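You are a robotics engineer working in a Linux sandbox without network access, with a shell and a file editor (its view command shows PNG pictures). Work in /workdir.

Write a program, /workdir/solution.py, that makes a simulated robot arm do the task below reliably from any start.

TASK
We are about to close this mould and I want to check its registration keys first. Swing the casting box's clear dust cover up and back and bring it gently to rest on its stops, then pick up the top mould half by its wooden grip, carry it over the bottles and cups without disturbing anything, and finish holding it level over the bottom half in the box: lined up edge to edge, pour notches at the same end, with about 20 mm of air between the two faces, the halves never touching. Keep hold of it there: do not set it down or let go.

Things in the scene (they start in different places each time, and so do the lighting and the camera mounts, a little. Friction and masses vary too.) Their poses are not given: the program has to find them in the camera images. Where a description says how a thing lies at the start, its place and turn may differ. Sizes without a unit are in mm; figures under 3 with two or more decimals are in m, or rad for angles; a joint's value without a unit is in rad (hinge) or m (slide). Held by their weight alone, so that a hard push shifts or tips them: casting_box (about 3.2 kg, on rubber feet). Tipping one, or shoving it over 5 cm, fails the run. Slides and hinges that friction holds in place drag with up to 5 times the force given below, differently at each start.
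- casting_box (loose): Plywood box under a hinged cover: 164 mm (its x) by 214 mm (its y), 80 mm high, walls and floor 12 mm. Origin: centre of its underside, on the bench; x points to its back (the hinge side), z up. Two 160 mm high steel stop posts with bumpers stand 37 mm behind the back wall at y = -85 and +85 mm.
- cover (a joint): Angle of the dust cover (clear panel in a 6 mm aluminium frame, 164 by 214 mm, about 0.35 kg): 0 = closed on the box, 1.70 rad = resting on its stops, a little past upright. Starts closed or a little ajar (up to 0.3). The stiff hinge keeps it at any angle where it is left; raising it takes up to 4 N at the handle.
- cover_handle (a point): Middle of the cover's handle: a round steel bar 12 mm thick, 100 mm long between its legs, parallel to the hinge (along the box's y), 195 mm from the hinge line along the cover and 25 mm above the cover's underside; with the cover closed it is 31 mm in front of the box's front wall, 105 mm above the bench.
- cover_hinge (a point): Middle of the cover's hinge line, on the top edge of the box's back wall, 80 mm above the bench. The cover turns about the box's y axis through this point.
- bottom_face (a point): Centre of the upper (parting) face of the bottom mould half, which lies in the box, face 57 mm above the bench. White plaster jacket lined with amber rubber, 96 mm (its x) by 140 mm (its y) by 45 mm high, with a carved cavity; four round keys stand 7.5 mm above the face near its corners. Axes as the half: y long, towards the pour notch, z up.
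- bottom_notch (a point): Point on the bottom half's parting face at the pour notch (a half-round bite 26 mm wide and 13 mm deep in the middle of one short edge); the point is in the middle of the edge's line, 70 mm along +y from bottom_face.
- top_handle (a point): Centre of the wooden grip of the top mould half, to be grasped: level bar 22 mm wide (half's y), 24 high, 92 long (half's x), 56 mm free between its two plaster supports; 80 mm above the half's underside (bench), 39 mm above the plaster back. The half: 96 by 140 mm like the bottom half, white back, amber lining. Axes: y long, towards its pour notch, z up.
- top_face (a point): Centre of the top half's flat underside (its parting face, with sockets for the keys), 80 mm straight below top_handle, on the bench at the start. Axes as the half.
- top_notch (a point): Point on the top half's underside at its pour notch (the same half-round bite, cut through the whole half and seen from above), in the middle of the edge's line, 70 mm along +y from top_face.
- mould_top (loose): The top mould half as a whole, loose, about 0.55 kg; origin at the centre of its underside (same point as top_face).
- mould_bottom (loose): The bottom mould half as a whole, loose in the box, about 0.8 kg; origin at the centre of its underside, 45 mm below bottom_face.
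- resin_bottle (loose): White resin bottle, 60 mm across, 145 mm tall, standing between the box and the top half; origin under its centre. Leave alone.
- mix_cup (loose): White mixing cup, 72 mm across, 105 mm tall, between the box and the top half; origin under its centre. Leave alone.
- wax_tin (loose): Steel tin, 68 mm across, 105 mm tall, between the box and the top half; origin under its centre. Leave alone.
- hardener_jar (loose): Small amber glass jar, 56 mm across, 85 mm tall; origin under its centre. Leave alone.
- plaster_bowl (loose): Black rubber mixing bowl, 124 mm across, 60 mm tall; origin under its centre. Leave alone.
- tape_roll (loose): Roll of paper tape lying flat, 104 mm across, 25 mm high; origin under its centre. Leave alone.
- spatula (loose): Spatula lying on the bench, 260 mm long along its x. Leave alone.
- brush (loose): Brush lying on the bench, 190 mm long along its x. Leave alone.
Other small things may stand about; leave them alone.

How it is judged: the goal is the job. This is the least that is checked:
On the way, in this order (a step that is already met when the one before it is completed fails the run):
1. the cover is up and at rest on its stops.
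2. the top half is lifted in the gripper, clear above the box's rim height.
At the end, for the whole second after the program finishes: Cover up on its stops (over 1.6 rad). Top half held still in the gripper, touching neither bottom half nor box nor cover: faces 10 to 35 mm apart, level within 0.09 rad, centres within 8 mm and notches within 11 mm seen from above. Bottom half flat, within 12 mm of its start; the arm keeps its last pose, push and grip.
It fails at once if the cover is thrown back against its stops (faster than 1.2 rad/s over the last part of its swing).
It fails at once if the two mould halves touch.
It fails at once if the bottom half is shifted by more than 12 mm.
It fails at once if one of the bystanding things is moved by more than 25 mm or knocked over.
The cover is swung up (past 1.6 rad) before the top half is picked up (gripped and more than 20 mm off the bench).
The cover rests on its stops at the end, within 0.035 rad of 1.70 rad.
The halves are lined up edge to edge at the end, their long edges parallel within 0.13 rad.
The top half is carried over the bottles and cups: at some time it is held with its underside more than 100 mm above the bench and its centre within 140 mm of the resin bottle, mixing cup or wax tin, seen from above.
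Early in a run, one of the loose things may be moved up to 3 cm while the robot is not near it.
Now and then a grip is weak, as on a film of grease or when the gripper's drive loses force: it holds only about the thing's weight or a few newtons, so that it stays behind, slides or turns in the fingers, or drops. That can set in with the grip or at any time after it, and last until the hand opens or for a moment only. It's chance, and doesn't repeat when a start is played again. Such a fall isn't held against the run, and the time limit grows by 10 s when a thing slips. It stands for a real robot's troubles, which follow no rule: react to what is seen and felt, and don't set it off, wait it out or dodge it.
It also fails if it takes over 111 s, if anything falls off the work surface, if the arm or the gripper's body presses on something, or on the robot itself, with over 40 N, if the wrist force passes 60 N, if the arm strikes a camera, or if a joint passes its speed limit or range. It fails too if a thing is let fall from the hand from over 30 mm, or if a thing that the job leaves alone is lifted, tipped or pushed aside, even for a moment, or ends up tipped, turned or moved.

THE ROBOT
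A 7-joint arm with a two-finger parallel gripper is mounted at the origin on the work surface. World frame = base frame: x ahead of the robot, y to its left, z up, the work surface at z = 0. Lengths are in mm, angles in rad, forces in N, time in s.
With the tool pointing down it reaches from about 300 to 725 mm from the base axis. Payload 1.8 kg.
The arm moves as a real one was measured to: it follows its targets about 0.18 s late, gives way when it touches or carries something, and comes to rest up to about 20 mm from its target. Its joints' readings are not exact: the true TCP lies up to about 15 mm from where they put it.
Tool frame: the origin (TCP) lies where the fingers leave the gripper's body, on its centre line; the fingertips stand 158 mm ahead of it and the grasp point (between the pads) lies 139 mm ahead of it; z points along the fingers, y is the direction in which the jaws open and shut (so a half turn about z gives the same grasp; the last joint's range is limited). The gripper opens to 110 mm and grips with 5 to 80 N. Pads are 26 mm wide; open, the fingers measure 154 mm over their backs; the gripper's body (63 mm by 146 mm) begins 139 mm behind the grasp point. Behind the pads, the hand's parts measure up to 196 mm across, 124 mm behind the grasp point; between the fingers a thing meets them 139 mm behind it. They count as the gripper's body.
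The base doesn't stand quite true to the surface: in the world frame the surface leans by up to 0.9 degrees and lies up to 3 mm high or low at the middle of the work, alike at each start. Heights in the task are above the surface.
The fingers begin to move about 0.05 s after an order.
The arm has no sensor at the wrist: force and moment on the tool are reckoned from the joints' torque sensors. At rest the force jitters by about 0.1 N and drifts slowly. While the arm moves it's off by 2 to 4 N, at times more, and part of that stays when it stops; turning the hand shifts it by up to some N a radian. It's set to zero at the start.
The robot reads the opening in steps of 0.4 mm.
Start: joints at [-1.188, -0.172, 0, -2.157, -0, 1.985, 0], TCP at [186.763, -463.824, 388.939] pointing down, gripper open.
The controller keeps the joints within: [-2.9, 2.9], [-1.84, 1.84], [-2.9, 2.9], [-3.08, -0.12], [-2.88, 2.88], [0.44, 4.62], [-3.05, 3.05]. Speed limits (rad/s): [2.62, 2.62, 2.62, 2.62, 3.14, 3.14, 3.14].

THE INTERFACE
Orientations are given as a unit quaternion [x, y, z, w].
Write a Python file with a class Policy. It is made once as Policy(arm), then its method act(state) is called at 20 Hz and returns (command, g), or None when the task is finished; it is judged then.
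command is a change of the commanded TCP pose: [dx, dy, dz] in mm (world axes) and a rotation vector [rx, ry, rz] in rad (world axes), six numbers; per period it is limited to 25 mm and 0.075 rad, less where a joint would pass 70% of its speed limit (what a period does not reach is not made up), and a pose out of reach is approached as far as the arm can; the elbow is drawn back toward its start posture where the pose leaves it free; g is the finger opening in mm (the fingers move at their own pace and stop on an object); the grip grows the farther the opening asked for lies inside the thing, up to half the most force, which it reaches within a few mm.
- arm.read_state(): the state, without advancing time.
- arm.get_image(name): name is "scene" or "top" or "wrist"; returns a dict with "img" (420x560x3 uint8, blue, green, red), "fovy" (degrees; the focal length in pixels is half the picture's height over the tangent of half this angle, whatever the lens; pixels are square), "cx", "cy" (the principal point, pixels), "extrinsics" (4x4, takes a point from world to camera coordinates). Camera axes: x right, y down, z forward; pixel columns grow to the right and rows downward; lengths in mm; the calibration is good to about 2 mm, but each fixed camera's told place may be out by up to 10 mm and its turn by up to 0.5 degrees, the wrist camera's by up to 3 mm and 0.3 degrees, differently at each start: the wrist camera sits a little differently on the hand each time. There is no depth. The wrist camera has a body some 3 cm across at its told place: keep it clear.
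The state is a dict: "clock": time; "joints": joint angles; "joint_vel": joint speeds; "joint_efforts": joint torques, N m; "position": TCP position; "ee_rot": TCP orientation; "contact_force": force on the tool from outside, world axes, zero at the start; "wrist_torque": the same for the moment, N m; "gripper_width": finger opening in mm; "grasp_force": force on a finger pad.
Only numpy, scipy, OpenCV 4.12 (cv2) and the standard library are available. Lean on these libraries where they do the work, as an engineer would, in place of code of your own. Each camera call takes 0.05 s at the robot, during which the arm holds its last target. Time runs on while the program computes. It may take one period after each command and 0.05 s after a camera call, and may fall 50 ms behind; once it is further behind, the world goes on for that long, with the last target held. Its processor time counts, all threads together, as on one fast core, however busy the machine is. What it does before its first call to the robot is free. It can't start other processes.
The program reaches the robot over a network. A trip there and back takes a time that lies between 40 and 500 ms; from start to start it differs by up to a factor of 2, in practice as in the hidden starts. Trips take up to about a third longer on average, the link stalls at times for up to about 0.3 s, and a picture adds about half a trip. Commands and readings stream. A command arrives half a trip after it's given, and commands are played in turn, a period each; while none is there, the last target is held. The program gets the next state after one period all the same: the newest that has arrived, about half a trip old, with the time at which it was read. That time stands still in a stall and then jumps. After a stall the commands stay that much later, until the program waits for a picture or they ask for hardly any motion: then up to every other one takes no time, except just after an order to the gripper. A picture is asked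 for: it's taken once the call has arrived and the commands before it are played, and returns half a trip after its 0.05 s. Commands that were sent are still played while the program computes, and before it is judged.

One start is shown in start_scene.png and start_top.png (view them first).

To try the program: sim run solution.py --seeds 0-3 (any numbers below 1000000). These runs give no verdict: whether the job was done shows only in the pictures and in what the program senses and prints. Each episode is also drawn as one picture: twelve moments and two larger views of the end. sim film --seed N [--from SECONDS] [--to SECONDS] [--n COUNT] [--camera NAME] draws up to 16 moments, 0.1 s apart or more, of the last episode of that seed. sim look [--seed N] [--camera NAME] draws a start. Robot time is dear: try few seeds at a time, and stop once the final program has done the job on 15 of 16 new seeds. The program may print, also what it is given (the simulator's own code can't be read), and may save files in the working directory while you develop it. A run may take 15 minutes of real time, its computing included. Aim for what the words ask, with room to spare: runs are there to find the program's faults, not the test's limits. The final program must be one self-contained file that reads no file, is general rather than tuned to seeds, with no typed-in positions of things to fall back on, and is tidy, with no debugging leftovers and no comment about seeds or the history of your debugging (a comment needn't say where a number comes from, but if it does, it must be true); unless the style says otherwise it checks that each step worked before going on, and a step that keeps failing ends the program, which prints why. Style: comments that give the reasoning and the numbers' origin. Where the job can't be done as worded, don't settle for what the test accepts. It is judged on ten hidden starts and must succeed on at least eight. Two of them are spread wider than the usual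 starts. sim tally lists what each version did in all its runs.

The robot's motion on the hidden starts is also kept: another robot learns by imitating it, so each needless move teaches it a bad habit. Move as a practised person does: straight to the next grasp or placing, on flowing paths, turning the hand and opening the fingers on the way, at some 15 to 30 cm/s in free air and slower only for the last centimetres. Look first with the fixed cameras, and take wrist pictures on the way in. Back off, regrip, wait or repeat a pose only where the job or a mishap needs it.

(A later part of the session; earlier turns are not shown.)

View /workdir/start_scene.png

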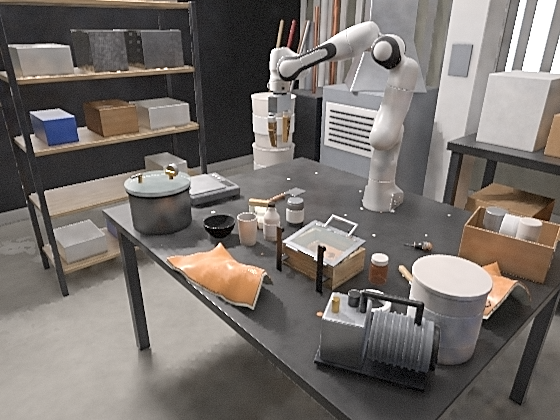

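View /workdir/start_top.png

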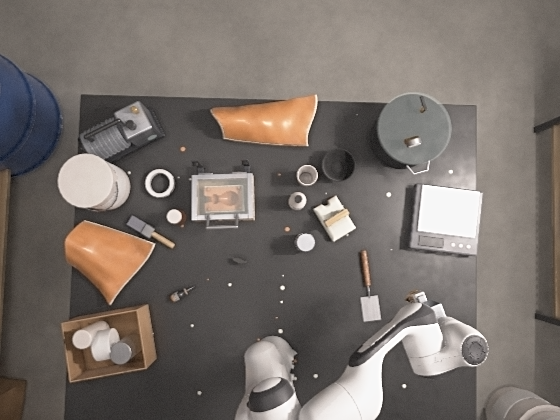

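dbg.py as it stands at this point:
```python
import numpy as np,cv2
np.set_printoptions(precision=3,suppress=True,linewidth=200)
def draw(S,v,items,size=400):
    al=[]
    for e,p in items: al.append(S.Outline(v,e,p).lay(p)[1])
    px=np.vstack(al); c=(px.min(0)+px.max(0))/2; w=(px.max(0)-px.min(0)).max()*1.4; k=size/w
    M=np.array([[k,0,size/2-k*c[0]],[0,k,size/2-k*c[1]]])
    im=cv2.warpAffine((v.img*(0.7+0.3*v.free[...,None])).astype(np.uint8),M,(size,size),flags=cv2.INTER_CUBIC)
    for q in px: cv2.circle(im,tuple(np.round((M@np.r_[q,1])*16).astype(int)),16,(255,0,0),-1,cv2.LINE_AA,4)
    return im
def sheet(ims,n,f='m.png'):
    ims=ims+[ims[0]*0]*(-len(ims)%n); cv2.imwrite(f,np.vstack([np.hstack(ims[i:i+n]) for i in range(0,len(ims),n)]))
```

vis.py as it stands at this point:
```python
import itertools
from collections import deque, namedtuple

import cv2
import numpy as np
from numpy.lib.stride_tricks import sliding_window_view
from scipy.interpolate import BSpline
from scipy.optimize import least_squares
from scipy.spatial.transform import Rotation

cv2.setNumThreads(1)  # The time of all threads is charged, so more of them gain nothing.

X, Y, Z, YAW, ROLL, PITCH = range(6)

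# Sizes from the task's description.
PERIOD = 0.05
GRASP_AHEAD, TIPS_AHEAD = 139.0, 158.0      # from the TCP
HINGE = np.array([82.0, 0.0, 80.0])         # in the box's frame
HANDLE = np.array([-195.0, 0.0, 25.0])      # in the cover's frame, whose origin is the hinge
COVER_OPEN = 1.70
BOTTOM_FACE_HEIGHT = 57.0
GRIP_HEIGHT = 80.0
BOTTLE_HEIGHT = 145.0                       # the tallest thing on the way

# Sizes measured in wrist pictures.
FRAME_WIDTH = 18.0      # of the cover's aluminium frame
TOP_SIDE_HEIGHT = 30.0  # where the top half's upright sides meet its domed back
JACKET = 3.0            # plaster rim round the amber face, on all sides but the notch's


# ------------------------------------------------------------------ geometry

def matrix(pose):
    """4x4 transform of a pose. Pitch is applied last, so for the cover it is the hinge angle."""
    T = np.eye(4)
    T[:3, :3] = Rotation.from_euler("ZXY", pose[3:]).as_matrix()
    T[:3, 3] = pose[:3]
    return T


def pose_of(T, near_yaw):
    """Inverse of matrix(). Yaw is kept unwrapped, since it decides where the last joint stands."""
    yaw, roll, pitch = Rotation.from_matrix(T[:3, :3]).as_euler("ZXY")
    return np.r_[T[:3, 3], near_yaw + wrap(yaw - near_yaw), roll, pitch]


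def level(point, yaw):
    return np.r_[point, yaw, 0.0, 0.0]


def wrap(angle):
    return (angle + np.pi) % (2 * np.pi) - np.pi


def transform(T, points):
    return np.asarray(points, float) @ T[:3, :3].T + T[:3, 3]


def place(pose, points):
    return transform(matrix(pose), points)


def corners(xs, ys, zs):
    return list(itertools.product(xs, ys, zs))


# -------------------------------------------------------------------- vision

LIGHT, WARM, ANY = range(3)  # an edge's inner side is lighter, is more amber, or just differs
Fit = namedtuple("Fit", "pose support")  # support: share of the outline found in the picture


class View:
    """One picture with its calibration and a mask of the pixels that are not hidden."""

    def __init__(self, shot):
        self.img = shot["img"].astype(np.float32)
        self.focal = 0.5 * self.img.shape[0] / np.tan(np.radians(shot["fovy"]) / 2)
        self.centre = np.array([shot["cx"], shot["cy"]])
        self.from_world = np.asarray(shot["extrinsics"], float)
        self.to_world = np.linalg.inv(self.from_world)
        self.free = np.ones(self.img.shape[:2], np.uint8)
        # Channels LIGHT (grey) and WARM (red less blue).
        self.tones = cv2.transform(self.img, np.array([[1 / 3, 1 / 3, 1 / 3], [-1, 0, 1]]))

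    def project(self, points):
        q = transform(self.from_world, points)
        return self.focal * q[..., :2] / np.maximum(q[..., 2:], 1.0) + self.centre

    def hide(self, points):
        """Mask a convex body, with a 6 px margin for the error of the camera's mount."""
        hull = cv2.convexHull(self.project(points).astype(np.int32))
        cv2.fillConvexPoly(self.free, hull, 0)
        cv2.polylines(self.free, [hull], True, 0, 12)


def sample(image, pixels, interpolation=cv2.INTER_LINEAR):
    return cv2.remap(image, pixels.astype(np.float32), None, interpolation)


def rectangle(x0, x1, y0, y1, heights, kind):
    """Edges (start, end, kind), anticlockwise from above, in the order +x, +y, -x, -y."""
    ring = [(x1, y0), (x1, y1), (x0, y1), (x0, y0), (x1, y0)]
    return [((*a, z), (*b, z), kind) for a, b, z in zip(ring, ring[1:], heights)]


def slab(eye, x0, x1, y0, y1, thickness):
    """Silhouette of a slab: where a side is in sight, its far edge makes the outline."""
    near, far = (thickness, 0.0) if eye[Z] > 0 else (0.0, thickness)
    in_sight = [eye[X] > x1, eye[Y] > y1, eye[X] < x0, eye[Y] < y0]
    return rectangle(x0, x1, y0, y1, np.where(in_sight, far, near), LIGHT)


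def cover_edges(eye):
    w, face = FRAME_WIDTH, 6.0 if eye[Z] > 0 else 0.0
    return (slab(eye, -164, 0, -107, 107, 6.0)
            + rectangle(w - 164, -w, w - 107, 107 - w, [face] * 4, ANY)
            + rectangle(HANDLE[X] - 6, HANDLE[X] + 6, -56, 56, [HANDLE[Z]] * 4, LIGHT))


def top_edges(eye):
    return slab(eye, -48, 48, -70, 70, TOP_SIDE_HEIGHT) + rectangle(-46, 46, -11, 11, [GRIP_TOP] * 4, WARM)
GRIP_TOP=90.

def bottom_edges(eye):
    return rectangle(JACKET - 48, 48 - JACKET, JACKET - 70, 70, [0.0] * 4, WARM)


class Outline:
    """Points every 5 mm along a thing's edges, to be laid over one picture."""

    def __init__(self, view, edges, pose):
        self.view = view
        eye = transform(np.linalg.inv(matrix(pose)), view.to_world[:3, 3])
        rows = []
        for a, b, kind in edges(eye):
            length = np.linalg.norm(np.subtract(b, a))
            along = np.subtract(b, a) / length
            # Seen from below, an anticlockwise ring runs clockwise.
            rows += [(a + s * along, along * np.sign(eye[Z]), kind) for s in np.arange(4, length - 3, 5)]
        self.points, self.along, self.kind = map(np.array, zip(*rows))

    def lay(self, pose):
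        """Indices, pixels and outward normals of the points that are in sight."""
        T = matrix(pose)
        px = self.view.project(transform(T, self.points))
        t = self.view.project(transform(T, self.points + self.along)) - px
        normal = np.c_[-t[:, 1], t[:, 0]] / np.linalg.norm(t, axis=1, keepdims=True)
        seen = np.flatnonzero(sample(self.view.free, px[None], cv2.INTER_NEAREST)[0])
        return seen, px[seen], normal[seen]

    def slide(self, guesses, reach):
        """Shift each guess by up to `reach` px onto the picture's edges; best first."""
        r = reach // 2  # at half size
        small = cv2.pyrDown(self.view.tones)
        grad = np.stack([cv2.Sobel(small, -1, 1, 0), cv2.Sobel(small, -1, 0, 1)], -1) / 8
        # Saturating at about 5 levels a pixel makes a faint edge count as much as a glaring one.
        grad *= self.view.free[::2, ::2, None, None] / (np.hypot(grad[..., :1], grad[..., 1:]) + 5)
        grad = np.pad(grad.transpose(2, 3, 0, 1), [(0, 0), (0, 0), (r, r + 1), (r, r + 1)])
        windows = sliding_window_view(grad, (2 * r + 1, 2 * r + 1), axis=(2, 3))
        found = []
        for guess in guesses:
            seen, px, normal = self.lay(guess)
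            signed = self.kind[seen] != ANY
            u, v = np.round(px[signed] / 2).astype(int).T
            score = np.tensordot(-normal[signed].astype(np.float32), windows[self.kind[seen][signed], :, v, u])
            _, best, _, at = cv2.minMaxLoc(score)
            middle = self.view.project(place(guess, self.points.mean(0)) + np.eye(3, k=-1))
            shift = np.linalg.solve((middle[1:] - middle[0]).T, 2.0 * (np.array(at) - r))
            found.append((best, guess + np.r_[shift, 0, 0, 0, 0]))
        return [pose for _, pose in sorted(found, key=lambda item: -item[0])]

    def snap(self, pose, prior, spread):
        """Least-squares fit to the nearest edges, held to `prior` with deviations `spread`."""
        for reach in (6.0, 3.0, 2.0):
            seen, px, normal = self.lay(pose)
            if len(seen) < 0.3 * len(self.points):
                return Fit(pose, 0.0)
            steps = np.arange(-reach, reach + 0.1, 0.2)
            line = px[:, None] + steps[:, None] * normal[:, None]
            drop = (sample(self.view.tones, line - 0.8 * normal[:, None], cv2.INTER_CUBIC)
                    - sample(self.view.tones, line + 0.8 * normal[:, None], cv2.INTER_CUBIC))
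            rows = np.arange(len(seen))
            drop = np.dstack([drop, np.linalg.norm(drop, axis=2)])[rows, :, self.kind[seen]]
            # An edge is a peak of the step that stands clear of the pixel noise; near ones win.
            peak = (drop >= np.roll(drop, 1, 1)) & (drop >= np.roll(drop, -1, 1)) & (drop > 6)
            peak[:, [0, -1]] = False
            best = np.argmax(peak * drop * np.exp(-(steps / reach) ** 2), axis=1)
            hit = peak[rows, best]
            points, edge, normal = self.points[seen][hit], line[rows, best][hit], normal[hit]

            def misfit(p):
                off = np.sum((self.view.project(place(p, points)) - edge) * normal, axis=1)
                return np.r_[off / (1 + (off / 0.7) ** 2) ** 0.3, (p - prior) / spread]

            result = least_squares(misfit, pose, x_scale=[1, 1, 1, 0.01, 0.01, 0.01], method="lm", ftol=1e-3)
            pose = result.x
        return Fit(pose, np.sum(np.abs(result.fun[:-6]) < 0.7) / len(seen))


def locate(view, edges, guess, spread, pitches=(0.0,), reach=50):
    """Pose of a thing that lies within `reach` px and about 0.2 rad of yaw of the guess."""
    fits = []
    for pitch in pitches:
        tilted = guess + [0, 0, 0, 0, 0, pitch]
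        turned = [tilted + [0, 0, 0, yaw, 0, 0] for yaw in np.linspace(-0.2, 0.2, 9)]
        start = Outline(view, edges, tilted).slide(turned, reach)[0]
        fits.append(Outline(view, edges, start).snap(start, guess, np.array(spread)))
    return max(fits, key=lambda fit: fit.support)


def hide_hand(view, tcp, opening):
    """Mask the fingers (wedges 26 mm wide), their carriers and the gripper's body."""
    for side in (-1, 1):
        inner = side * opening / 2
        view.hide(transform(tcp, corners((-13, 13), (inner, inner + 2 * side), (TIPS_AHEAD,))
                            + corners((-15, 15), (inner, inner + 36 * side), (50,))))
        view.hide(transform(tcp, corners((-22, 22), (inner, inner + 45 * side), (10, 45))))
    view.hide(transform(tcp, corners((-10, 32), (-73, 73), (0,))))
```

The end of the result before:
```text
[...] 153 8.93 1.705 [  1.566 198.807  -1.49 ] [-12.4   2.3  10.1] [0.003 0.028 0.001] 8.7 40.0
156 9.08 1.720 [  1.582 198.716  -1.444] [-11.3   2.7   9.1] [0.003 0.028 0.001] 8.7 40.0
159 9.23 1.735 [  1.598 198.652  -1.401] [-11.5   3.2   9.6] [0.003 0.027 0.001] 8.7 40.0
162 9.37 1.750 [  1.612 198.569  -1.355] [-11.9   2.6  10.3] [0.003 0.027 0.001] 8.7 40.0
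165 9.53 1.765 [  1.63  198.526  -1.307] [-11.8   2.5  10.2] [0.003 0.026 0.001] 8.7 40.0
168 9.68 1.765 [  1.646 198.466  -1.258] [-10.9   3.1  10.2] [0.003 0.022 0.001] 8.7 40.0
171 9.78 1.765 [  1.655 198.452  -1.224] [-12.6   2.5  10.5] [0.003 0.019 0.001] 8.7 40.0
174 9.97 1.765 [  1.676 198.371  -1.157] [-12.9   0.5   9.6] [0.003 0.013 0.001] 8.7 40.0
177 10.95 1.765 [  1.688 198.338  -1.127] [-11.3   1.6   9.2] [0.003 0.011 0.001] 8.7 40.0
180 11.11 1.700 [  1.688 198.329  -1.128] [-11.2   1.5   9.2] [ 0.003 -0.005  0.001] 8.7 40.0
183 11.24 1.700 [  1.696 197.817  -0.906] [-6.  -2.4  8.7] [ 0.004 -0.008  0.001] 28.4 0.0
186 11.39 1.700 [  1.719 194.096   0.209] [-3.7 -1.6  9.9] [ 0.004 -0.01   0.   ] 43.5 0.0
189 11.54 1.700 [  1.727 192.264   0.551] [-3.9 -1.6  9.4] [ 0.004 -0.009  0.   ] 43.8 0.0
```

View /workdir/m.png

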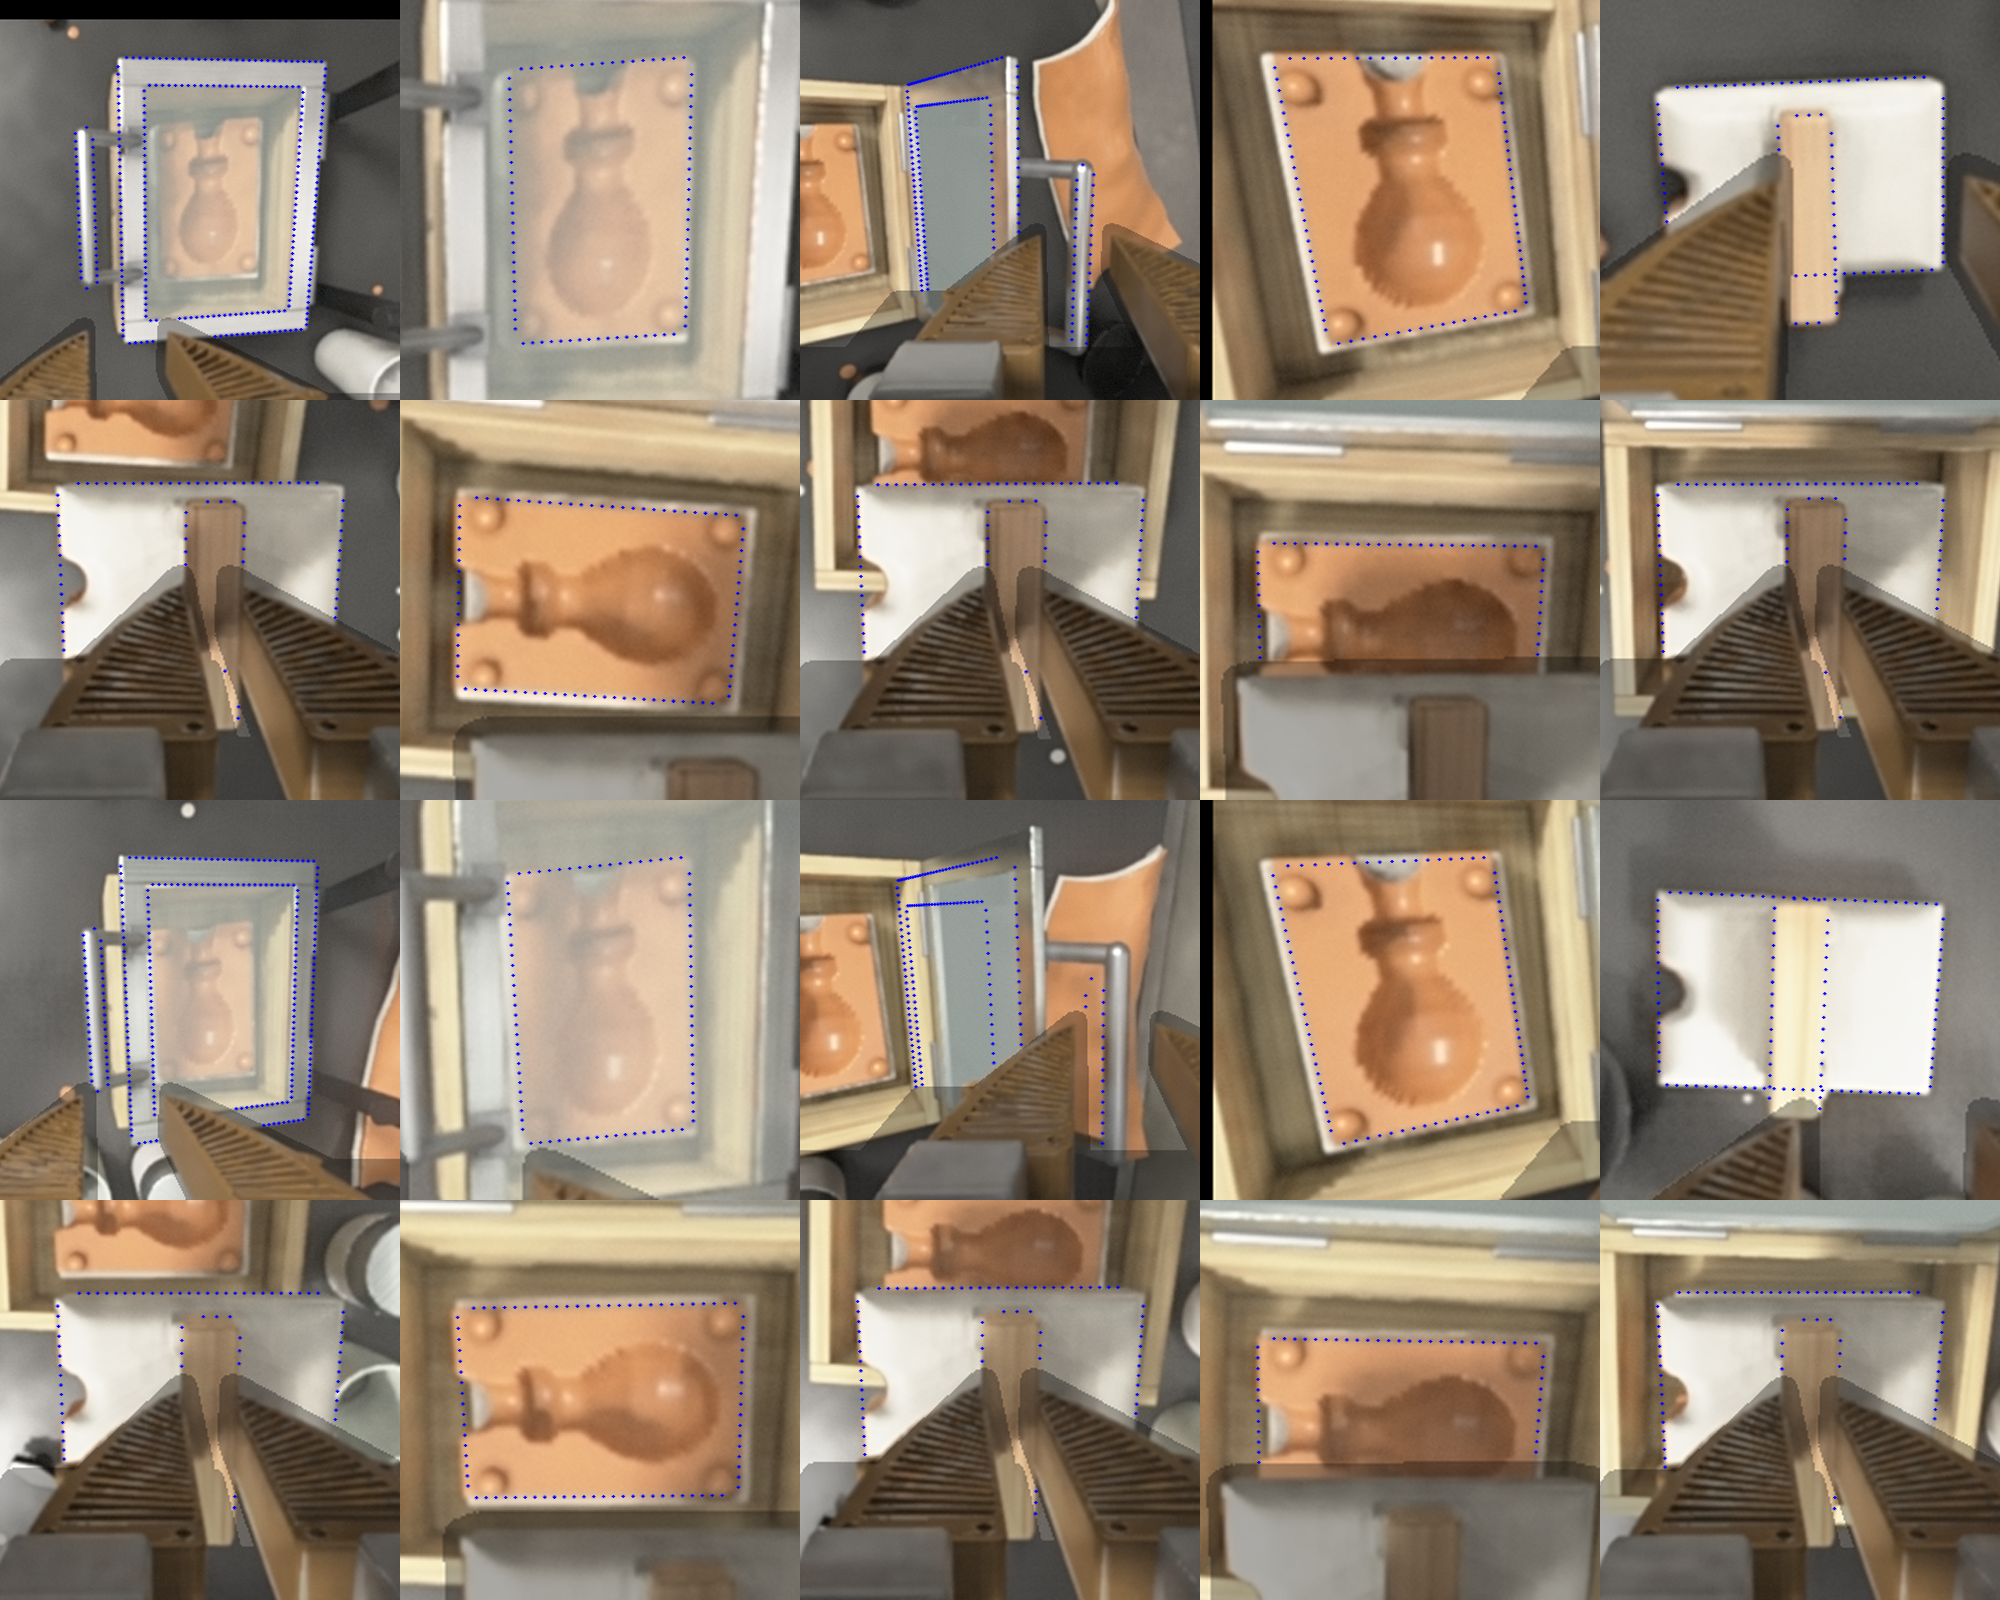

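```bash
cd /workdir; cat > t4.py <<'E'
import vis as S; from vis import *; from dbg import *
import pickle,sys,glob
ims=[]
def peaks(p,s,sign):
    d=sign*(p[:-8]-p[8:]); s=s[4:-4]; return s[np.argmax(d)]
for h in ('3fe0e1','3e8f50'):
    R=pickle.load(open(f'data/a_{h}.pkl','rb'))
    for i,e,g,p,sup,free,*_ in [f for f in R['fits'] if f[1]=='bottom_edges'][1:3]:
        v=View(R['shots'][i][1]); xs=np.arange(-60,60,.2); ys=np.arange(-80,80,.2)
        im=sample(v.img,v.project(place(p,np.stack(np.meshgrid(xs,ys,0.,indexing='ij'),-1)[:,:,0])),cv2.INTER_CUBIC); ims.append(np.clip(im,0,255).astype(np.uint8))
        out=[]
        for prof,s,c in ((im[:,abs(ys)<40].mean(1),xs,47),(im[(abs(xs)>17)&(abs(xs)<28)].mean(0),ys,69)):
            for sg in (-1,1):
                m=abs(s-sg*c)<7; q=prof[m]
                out.append([peaks(q[:,2]-q[:,0],s[m],sg),peaks(q[:,0],s[m],-sg),s[m][q[:,0].argmax()],peaks(q.mean(1),s[m],sg)])
        print(np.array(out).round(1).tolist())
sheet(ims,2)
d=pickle.load(open('data/start_3fe0e1.pkl','rb'));st=d['st'];H=np.eye(4);H[:3,:3]=Rotation.from_quat(st['ee_rot']).as_matrix();H[:3,3]=st['position']
M=d['wrist']['extrinsics']@H
ims=[]
for h,t in(('3fe0e1',(444,-298,2.19)),('3e8f50',(556,-245,-1.46)),('e00ac9',(532,-360,3.14)),('ee3e2f',(440,-360,.55))):
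    v=View(pickle.load(open(f'data/start_{h}.pkl','rb'))['wrist']); hide_hand(v,v.to_world@M,110)
    for hh in (24,27,30,33,36):
        S.TOP_SIDE_HEIGHT=hh
        e=lambda eye:S.top_edges(eye)[:4]
        f=locate(v,e,level((*t[:2],0),t[2]),[50,50,20,.3,.015,.015]); print(h,hh,f)
        if hh==30: ims.append(draw(S,v,[(lambda eye:rectangle(-48,48,-70,70,[0]*4,0)+rectangle(-48,48,-70,70,[30]*4,0)+rectangle(-46,46,-11,11,[92]*4,0),f.pose)],800))
sheet(ims,2,'m2.png')
E
python3 t4.py
```

View /workdir/m.png

View /workdir/m2.png

```text
[[-44.6, -45.2, -47.8, -49.2], [44.4, 46.2, 47.6, 49.2], [-67.6, -68.0, -69.2, -71.0], [72.8, 75.0, 70.0, 72.6]]
[[-44.2, -44.8, -47.8, -50.2], [44.6, 45.8, 47.0, 49.2], [-68.2, -68.8, -70.8, -72.8], [71.8, 75.0, 69.2, 71.8]]
[[-44.8, -46.2, -47.6, -49.0], [44.6, 46.4, 42.0, 49.4], [-67.8, -67.8, -68.6, -70.8], [73.6, 69.8, 70.8, 73.0]]
[[-44.6, -45.6, -47.4, -49.6], [44.2, 45.4, 47.0, 49.2], [-68.0, -68.2, -70.4, -72.6], [72.6, 68.2, 69.8, 72.6]]
3fe0e1 24 Fit(pose=array([ 439.087, -302.185,   11.758,    2.187,    0.02 ,    0.006]), support=np.float64(0.8))
3fe0e1 27 Fit(pose=array([ 440.666, -300.936,    6.706,    2.185,    0.026,    0.008]), support=np.float64(0.7777777777777778))
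3fe0e1 30 Fit(pose=array([ 442.135, -299.499,    1.703,    2.185,    0.032,    0.01 ]), support=np.float64(0.7666666666666667))
3fe0e1 33 Fit(pose=array([ 444.46 , -297.572,   -4.723,    2.181,    0.034,    0.013]), support=np.float64(0.7333333333333333))
3fe0e1 36 Fit(pose=array([ 455.802, -290.325,    2.07 ,    2.191,    0.   ,    0.002]), support=np.float64(0.6222222222222222))
3e8f50 24 Fit(pose=array([ 547.721, -252.861,   11.278,   -1.466,   -0.005,   -0.004]), support=np.float64(0.9259259259259259))
3e8f50 27 Fit(pose=array([ 552.35 , -248.825,    3.107,   -1.466,   -0.005,   -0.006]), support=np.float64(0.9259259259259259))
3e8f50 30 Fit(pose=array([ 557.001, -244.831,   -4.646,   -1.463,   -0.003,   -0.005]), support=np.float64(0.9272727272727272))
3e8f50 33 Fit(pose=array([ 561.391, -241.095,  -12.445,   -1.465,   -0.004,   -0.006]), support=np.float64(0.9259259259259259))
3e8f50 36 Fit(pose=array([ 565.929, -237.067,  -20.451,   -1.462,   -0.004,   -0.006]), support=np.float64(0.9259259259259259))
e00ac9 24 Fit(pose=array([ 526.053, -384.52 ,    6.728,    3.131,    0.006,   -0.005]), support=np.float64(0.8111111111111111))
e00ac9 27 Fit(pose=array([ 529.007, -383.19 ,    0.633,    3.134,   -0.001,   -0.014]), support=np.float64(0.7752808988764045))
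e00ac9 30 Fit(pose=array([ 536.251, -378.202,  -11.799,    3.135,    0.004,   -0.005]), support=np.float64(0.7415730337078652))
e00ac9 33 Fit(pose=array([ 541.893, -374.551,  -22.013,    3.138,    0.003,   -0.004]), support=np.float64(0.7752808988764045))
e00ac9 36 Fit(pose=array([ 544.032, -374.095,  -26.319,    3.134,   -0.006,   -0.008]), support=np.float64(0.7272727272727273))
ee3e2f 24 Fit(pose=array([ 442.098, -368.151,   10.231,    0.603,    0.002,    0.001]), support=np.float64(0.8777777777777778))
ee3e2f 27 Fit(pose=array([ 443.653, -367.123,    5.15 ,    0.605,    0.004,    0.014]), support=np.float64(0.8777777777777778))
ee3e2f 30 Fit(pose=array([ 445.414, -366.099,   -0.205,    0.606,    0.006,    0.022]), support=np.float64(0.8333333333333334))
ee3e2f 33 Fit(pose=array([ 453.606, -362.965,  -15.553,    0.606,    0.005,    0.   ]), support=np.float64(0.7666666666666667))
ee3e2f 36 Fit(pose=array([ 456.864, -361.389,  -23.15 ,    0.606,    0.006,    0.004]), support=np.float64(0.7555555555555555))
```

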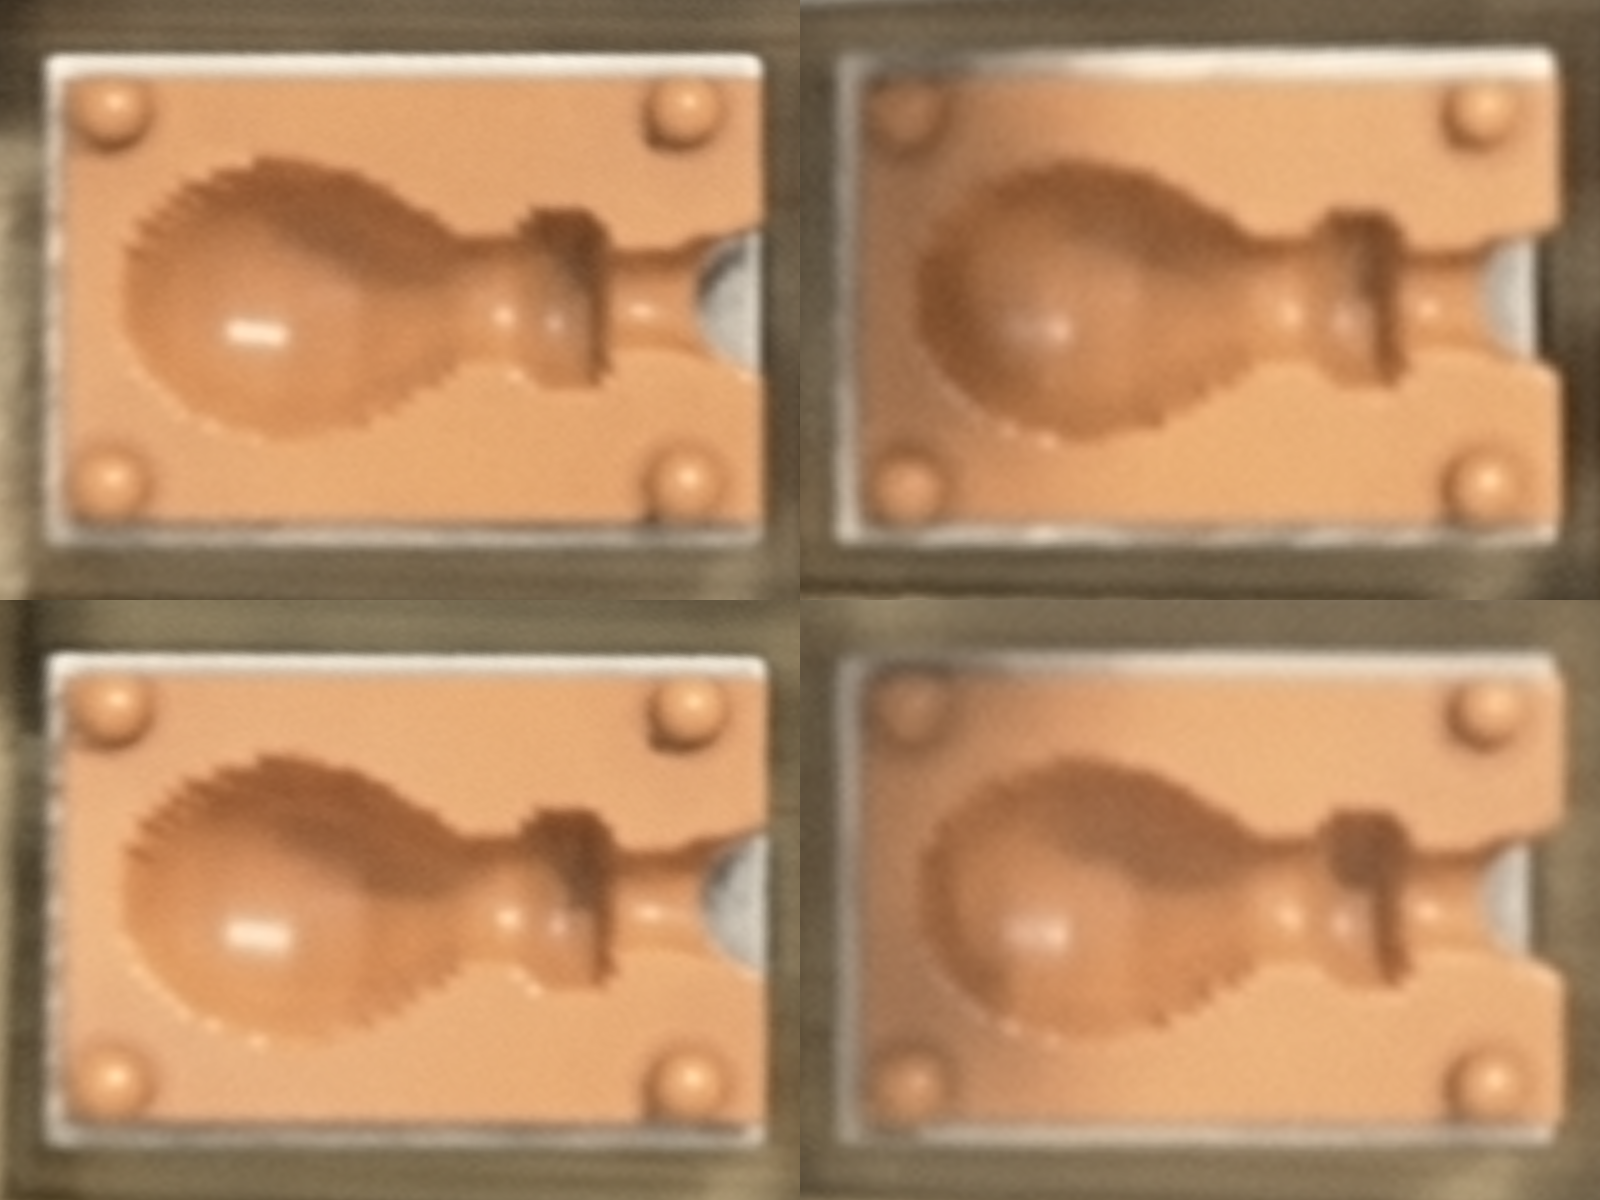

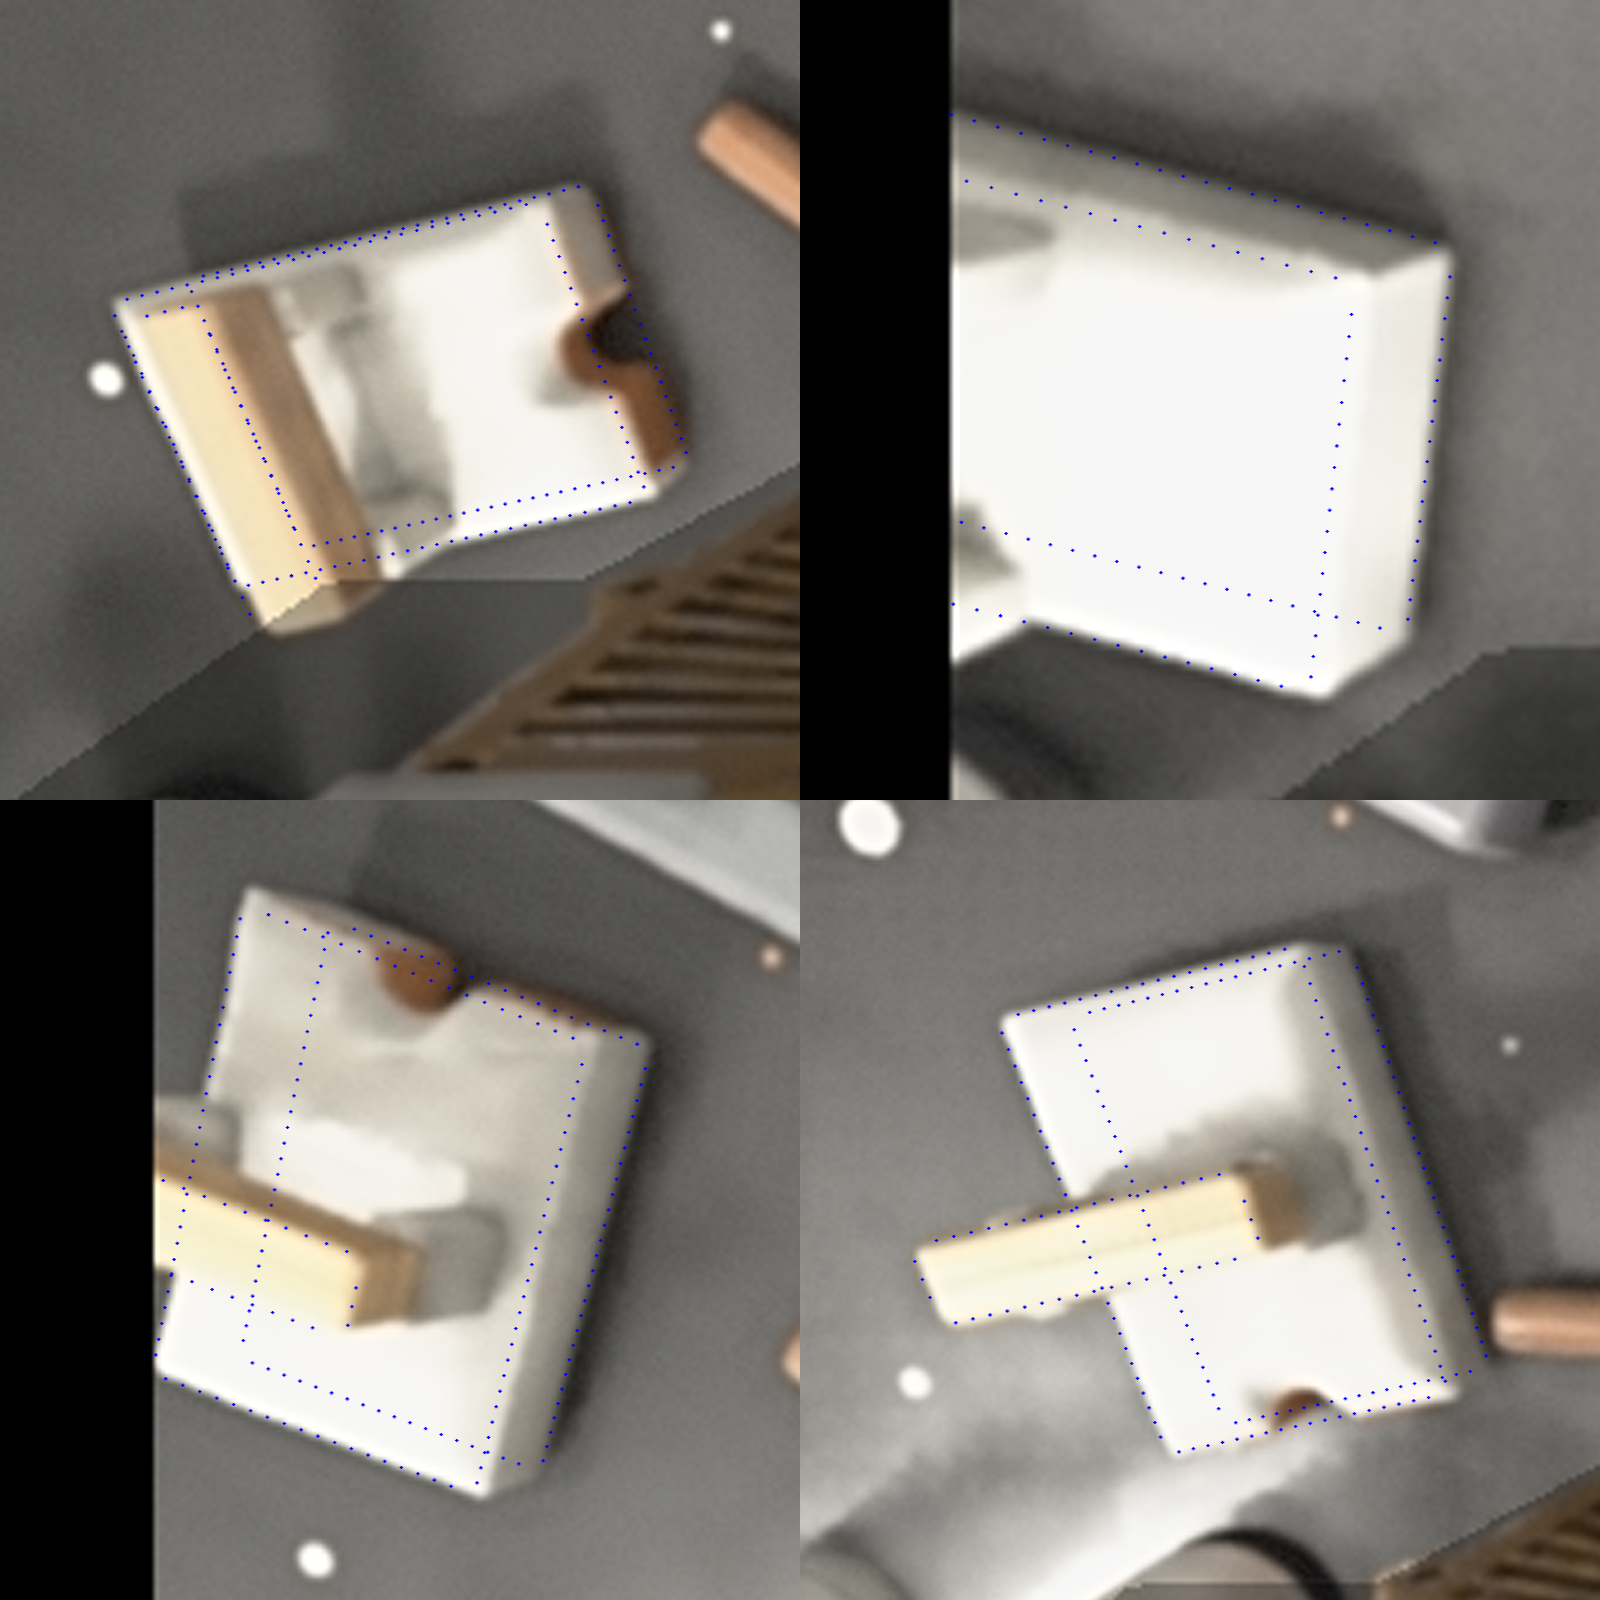

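```bash
cd /workdir; python3 - <<'E'
s=open('vis.py').read()
s=s.replace('TOP_SIDE_HEIGHT = 30.0','TOP_SIDE_HEIGHT = 26.0').replace('JACKET = 3.0','JACKET = 4.5')
s=s.replace('''    return rectangle(JACKET - 48, 48 - JACKET, JACKET - 70, 70, [0.0] * 4, WARM)''','''    return (rectangle(-48, 48, -70, 70, [0.0] * 4, LIGHT)
            + rectangle(JACKET - 48, 48 - JACKET, JACKET - 70, 70, [0.0] * 4, WARM))''')
open('vis.py','w').write(s)
E
cat > t5.py <<'E'
import vis as S; from vis import *; from dbg import *
import pickle,sys
ims=[]
def rim(eye): return [e for i,e in enumerate(rectangle(-82,82,-107,107,[80]*4,WARM)) if i]+rectangle(-70,70,-95,95,[80]*4,ANY)
def opn(eye): return [(a,b,ANY) for a,b,_ in cover_edges(eye)]
for h in ('3fe0e1','3e8f50'):
    R=pickle.load(open(f'data/a_{h}.pkl','rb'))
    cov=[f[3] for f in R['fits'] if f[1]=='cover_edges'][0]; box=level(place(level(cov[:3],cov[3]),-HINGE),cov[3])
    for i,e,g,p,sup,free,sp,a,k in R['fits']:
        if R['shots'][i][0]=='top': continue
        v=View(R['shots'][i][1]); v.free=free; f=locate(v,getattr(S,e),g,sp,*a,**k); print(i,e,f.pose,round(f.support,2))
        if e=='top_edges' and p[2]>50 or p[5]>1:
            f=Outline(v,rim,box).snap(box,box,np.array((10,10,8,.1,.015,.015))); print('     rim',f.pose,round(f.support,2)); ims.append(draw(S,v,[(rim,f.pose)],500))
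        if p[5]>1:
            f=Outline(v,opn,g).snap(g,g,np.array((4,4,4,.02,.015,.2))); print('     open',f.pose,round(f.support,2)); ims.append(draw(S,v,[(opn,g)],500));ims.append(draw(S,v,[(opn,f.pose)],500))
    sc=[s for s in R['shots'] if s[0]=='scene']
    ims.append(draw(S,View(sc[1][1]),[(opn,np.r_[cov[:5],1.7])],500))
    ims.append(draw(S,View(sc[2][1]),[(rim,box)],500))
sheet(ims,4)
E
python3 t5.py
```

View /workdir/m.png

```text
2 cover_edges [594.581 105.547  85.991  -0.367  -0.009   0.174] 0.77
2 bottom_edges [522.067 138.     60.115  -0.339   0.001   0.009] 0.7
6 cover_edges [599.718 108.526  94.852  -0.35    0.008   1.649] 0.84
     rim [519.914 139.477   9.928  -0.372   0.014   0.004] 0.92
     open [595.586 109.904  83.178  -0.365  -0.01    1.713] 0.88
6 bottom_edges [522.763 141.44   59.424  -0.341  -0.002   0.006] 0.97
7 top_edges [ 452.228 -321.837   10.941    2.195    0.01     0.021] 0.88
8 top_edges [419.74  143.019 178.449  -0.287  -0.036   0.043] 0.92
     rim [517.49  137.653   8.919  -0.369  -0.002   0.004] 0.74
8 bottom_edges [522.392 140.964  62.657  -0.344  -0.009   0.006] 0.93
9 top_edges [463.602 158.743 122.205  -0.331  -0.008   0.032] 0.83
     rim [520.019 139.958   9.257  -0.369   0.022   0.003] 0.74
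9 bottom_edges [522.56  143.137  62.543  -0.346  -0.013   0.012] 0.88
10 top_edges [522.972 144.029  82.303  -0.347  -0.012   0.015] 0.93
     rim [517.749 139.949   7.016  -0.365  -0.007   0.   ] 0.93
2 cover_edges [667.115  63.043  81.409   0.131  -0.021   0.247] 0.7
2 bottom_edges [584.805  48.487  57.807   0.164  -0.001   0.001] 0.86
6 cover_edges [648.035  49.297  92.488   0.135  -0.014   1.688] 0.49
     rim [582.793  55.335   4.323   0.133  -0.008   0.004] 0.99
     open [663.695  65.351  88.892   0.133  -0.013   1.679] 0.82
6 bottom_edges [586.483  53.043  57.431   0.167  -0.013   0.002] 0.97
7 top_edges [ 583.183 -260.653   11.998   -1.458   -0.013   -0.004] 0.89
8 top_edges [498.102   9.998 167.079   0.154   0.016   0.061] 0.81
     rim [582.455  55.09    4.832   0.13   -0.005  -0.001] 0.77
8 bottom_edges [585.539  53.202  58.246   0.166  -0.006   0.006] 0.93
9 top_edges [522.209  43.576 112.989   0.197   0.017   0.002] 0.74
     rim [586.609  51.578  -9.862   0.133  -0.011  -0.001] 0.51
9 bottom_edges [585.615  55.243  59.345   0.173  -0.004   0.003] 0.89
10 top_edges [587.521  55.229  81.942   0.166  -0.007  -0.02 ] 0.9
     rim [583.879  51.511  -8.578   0.132  -0.009   0.001] 0.73
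```

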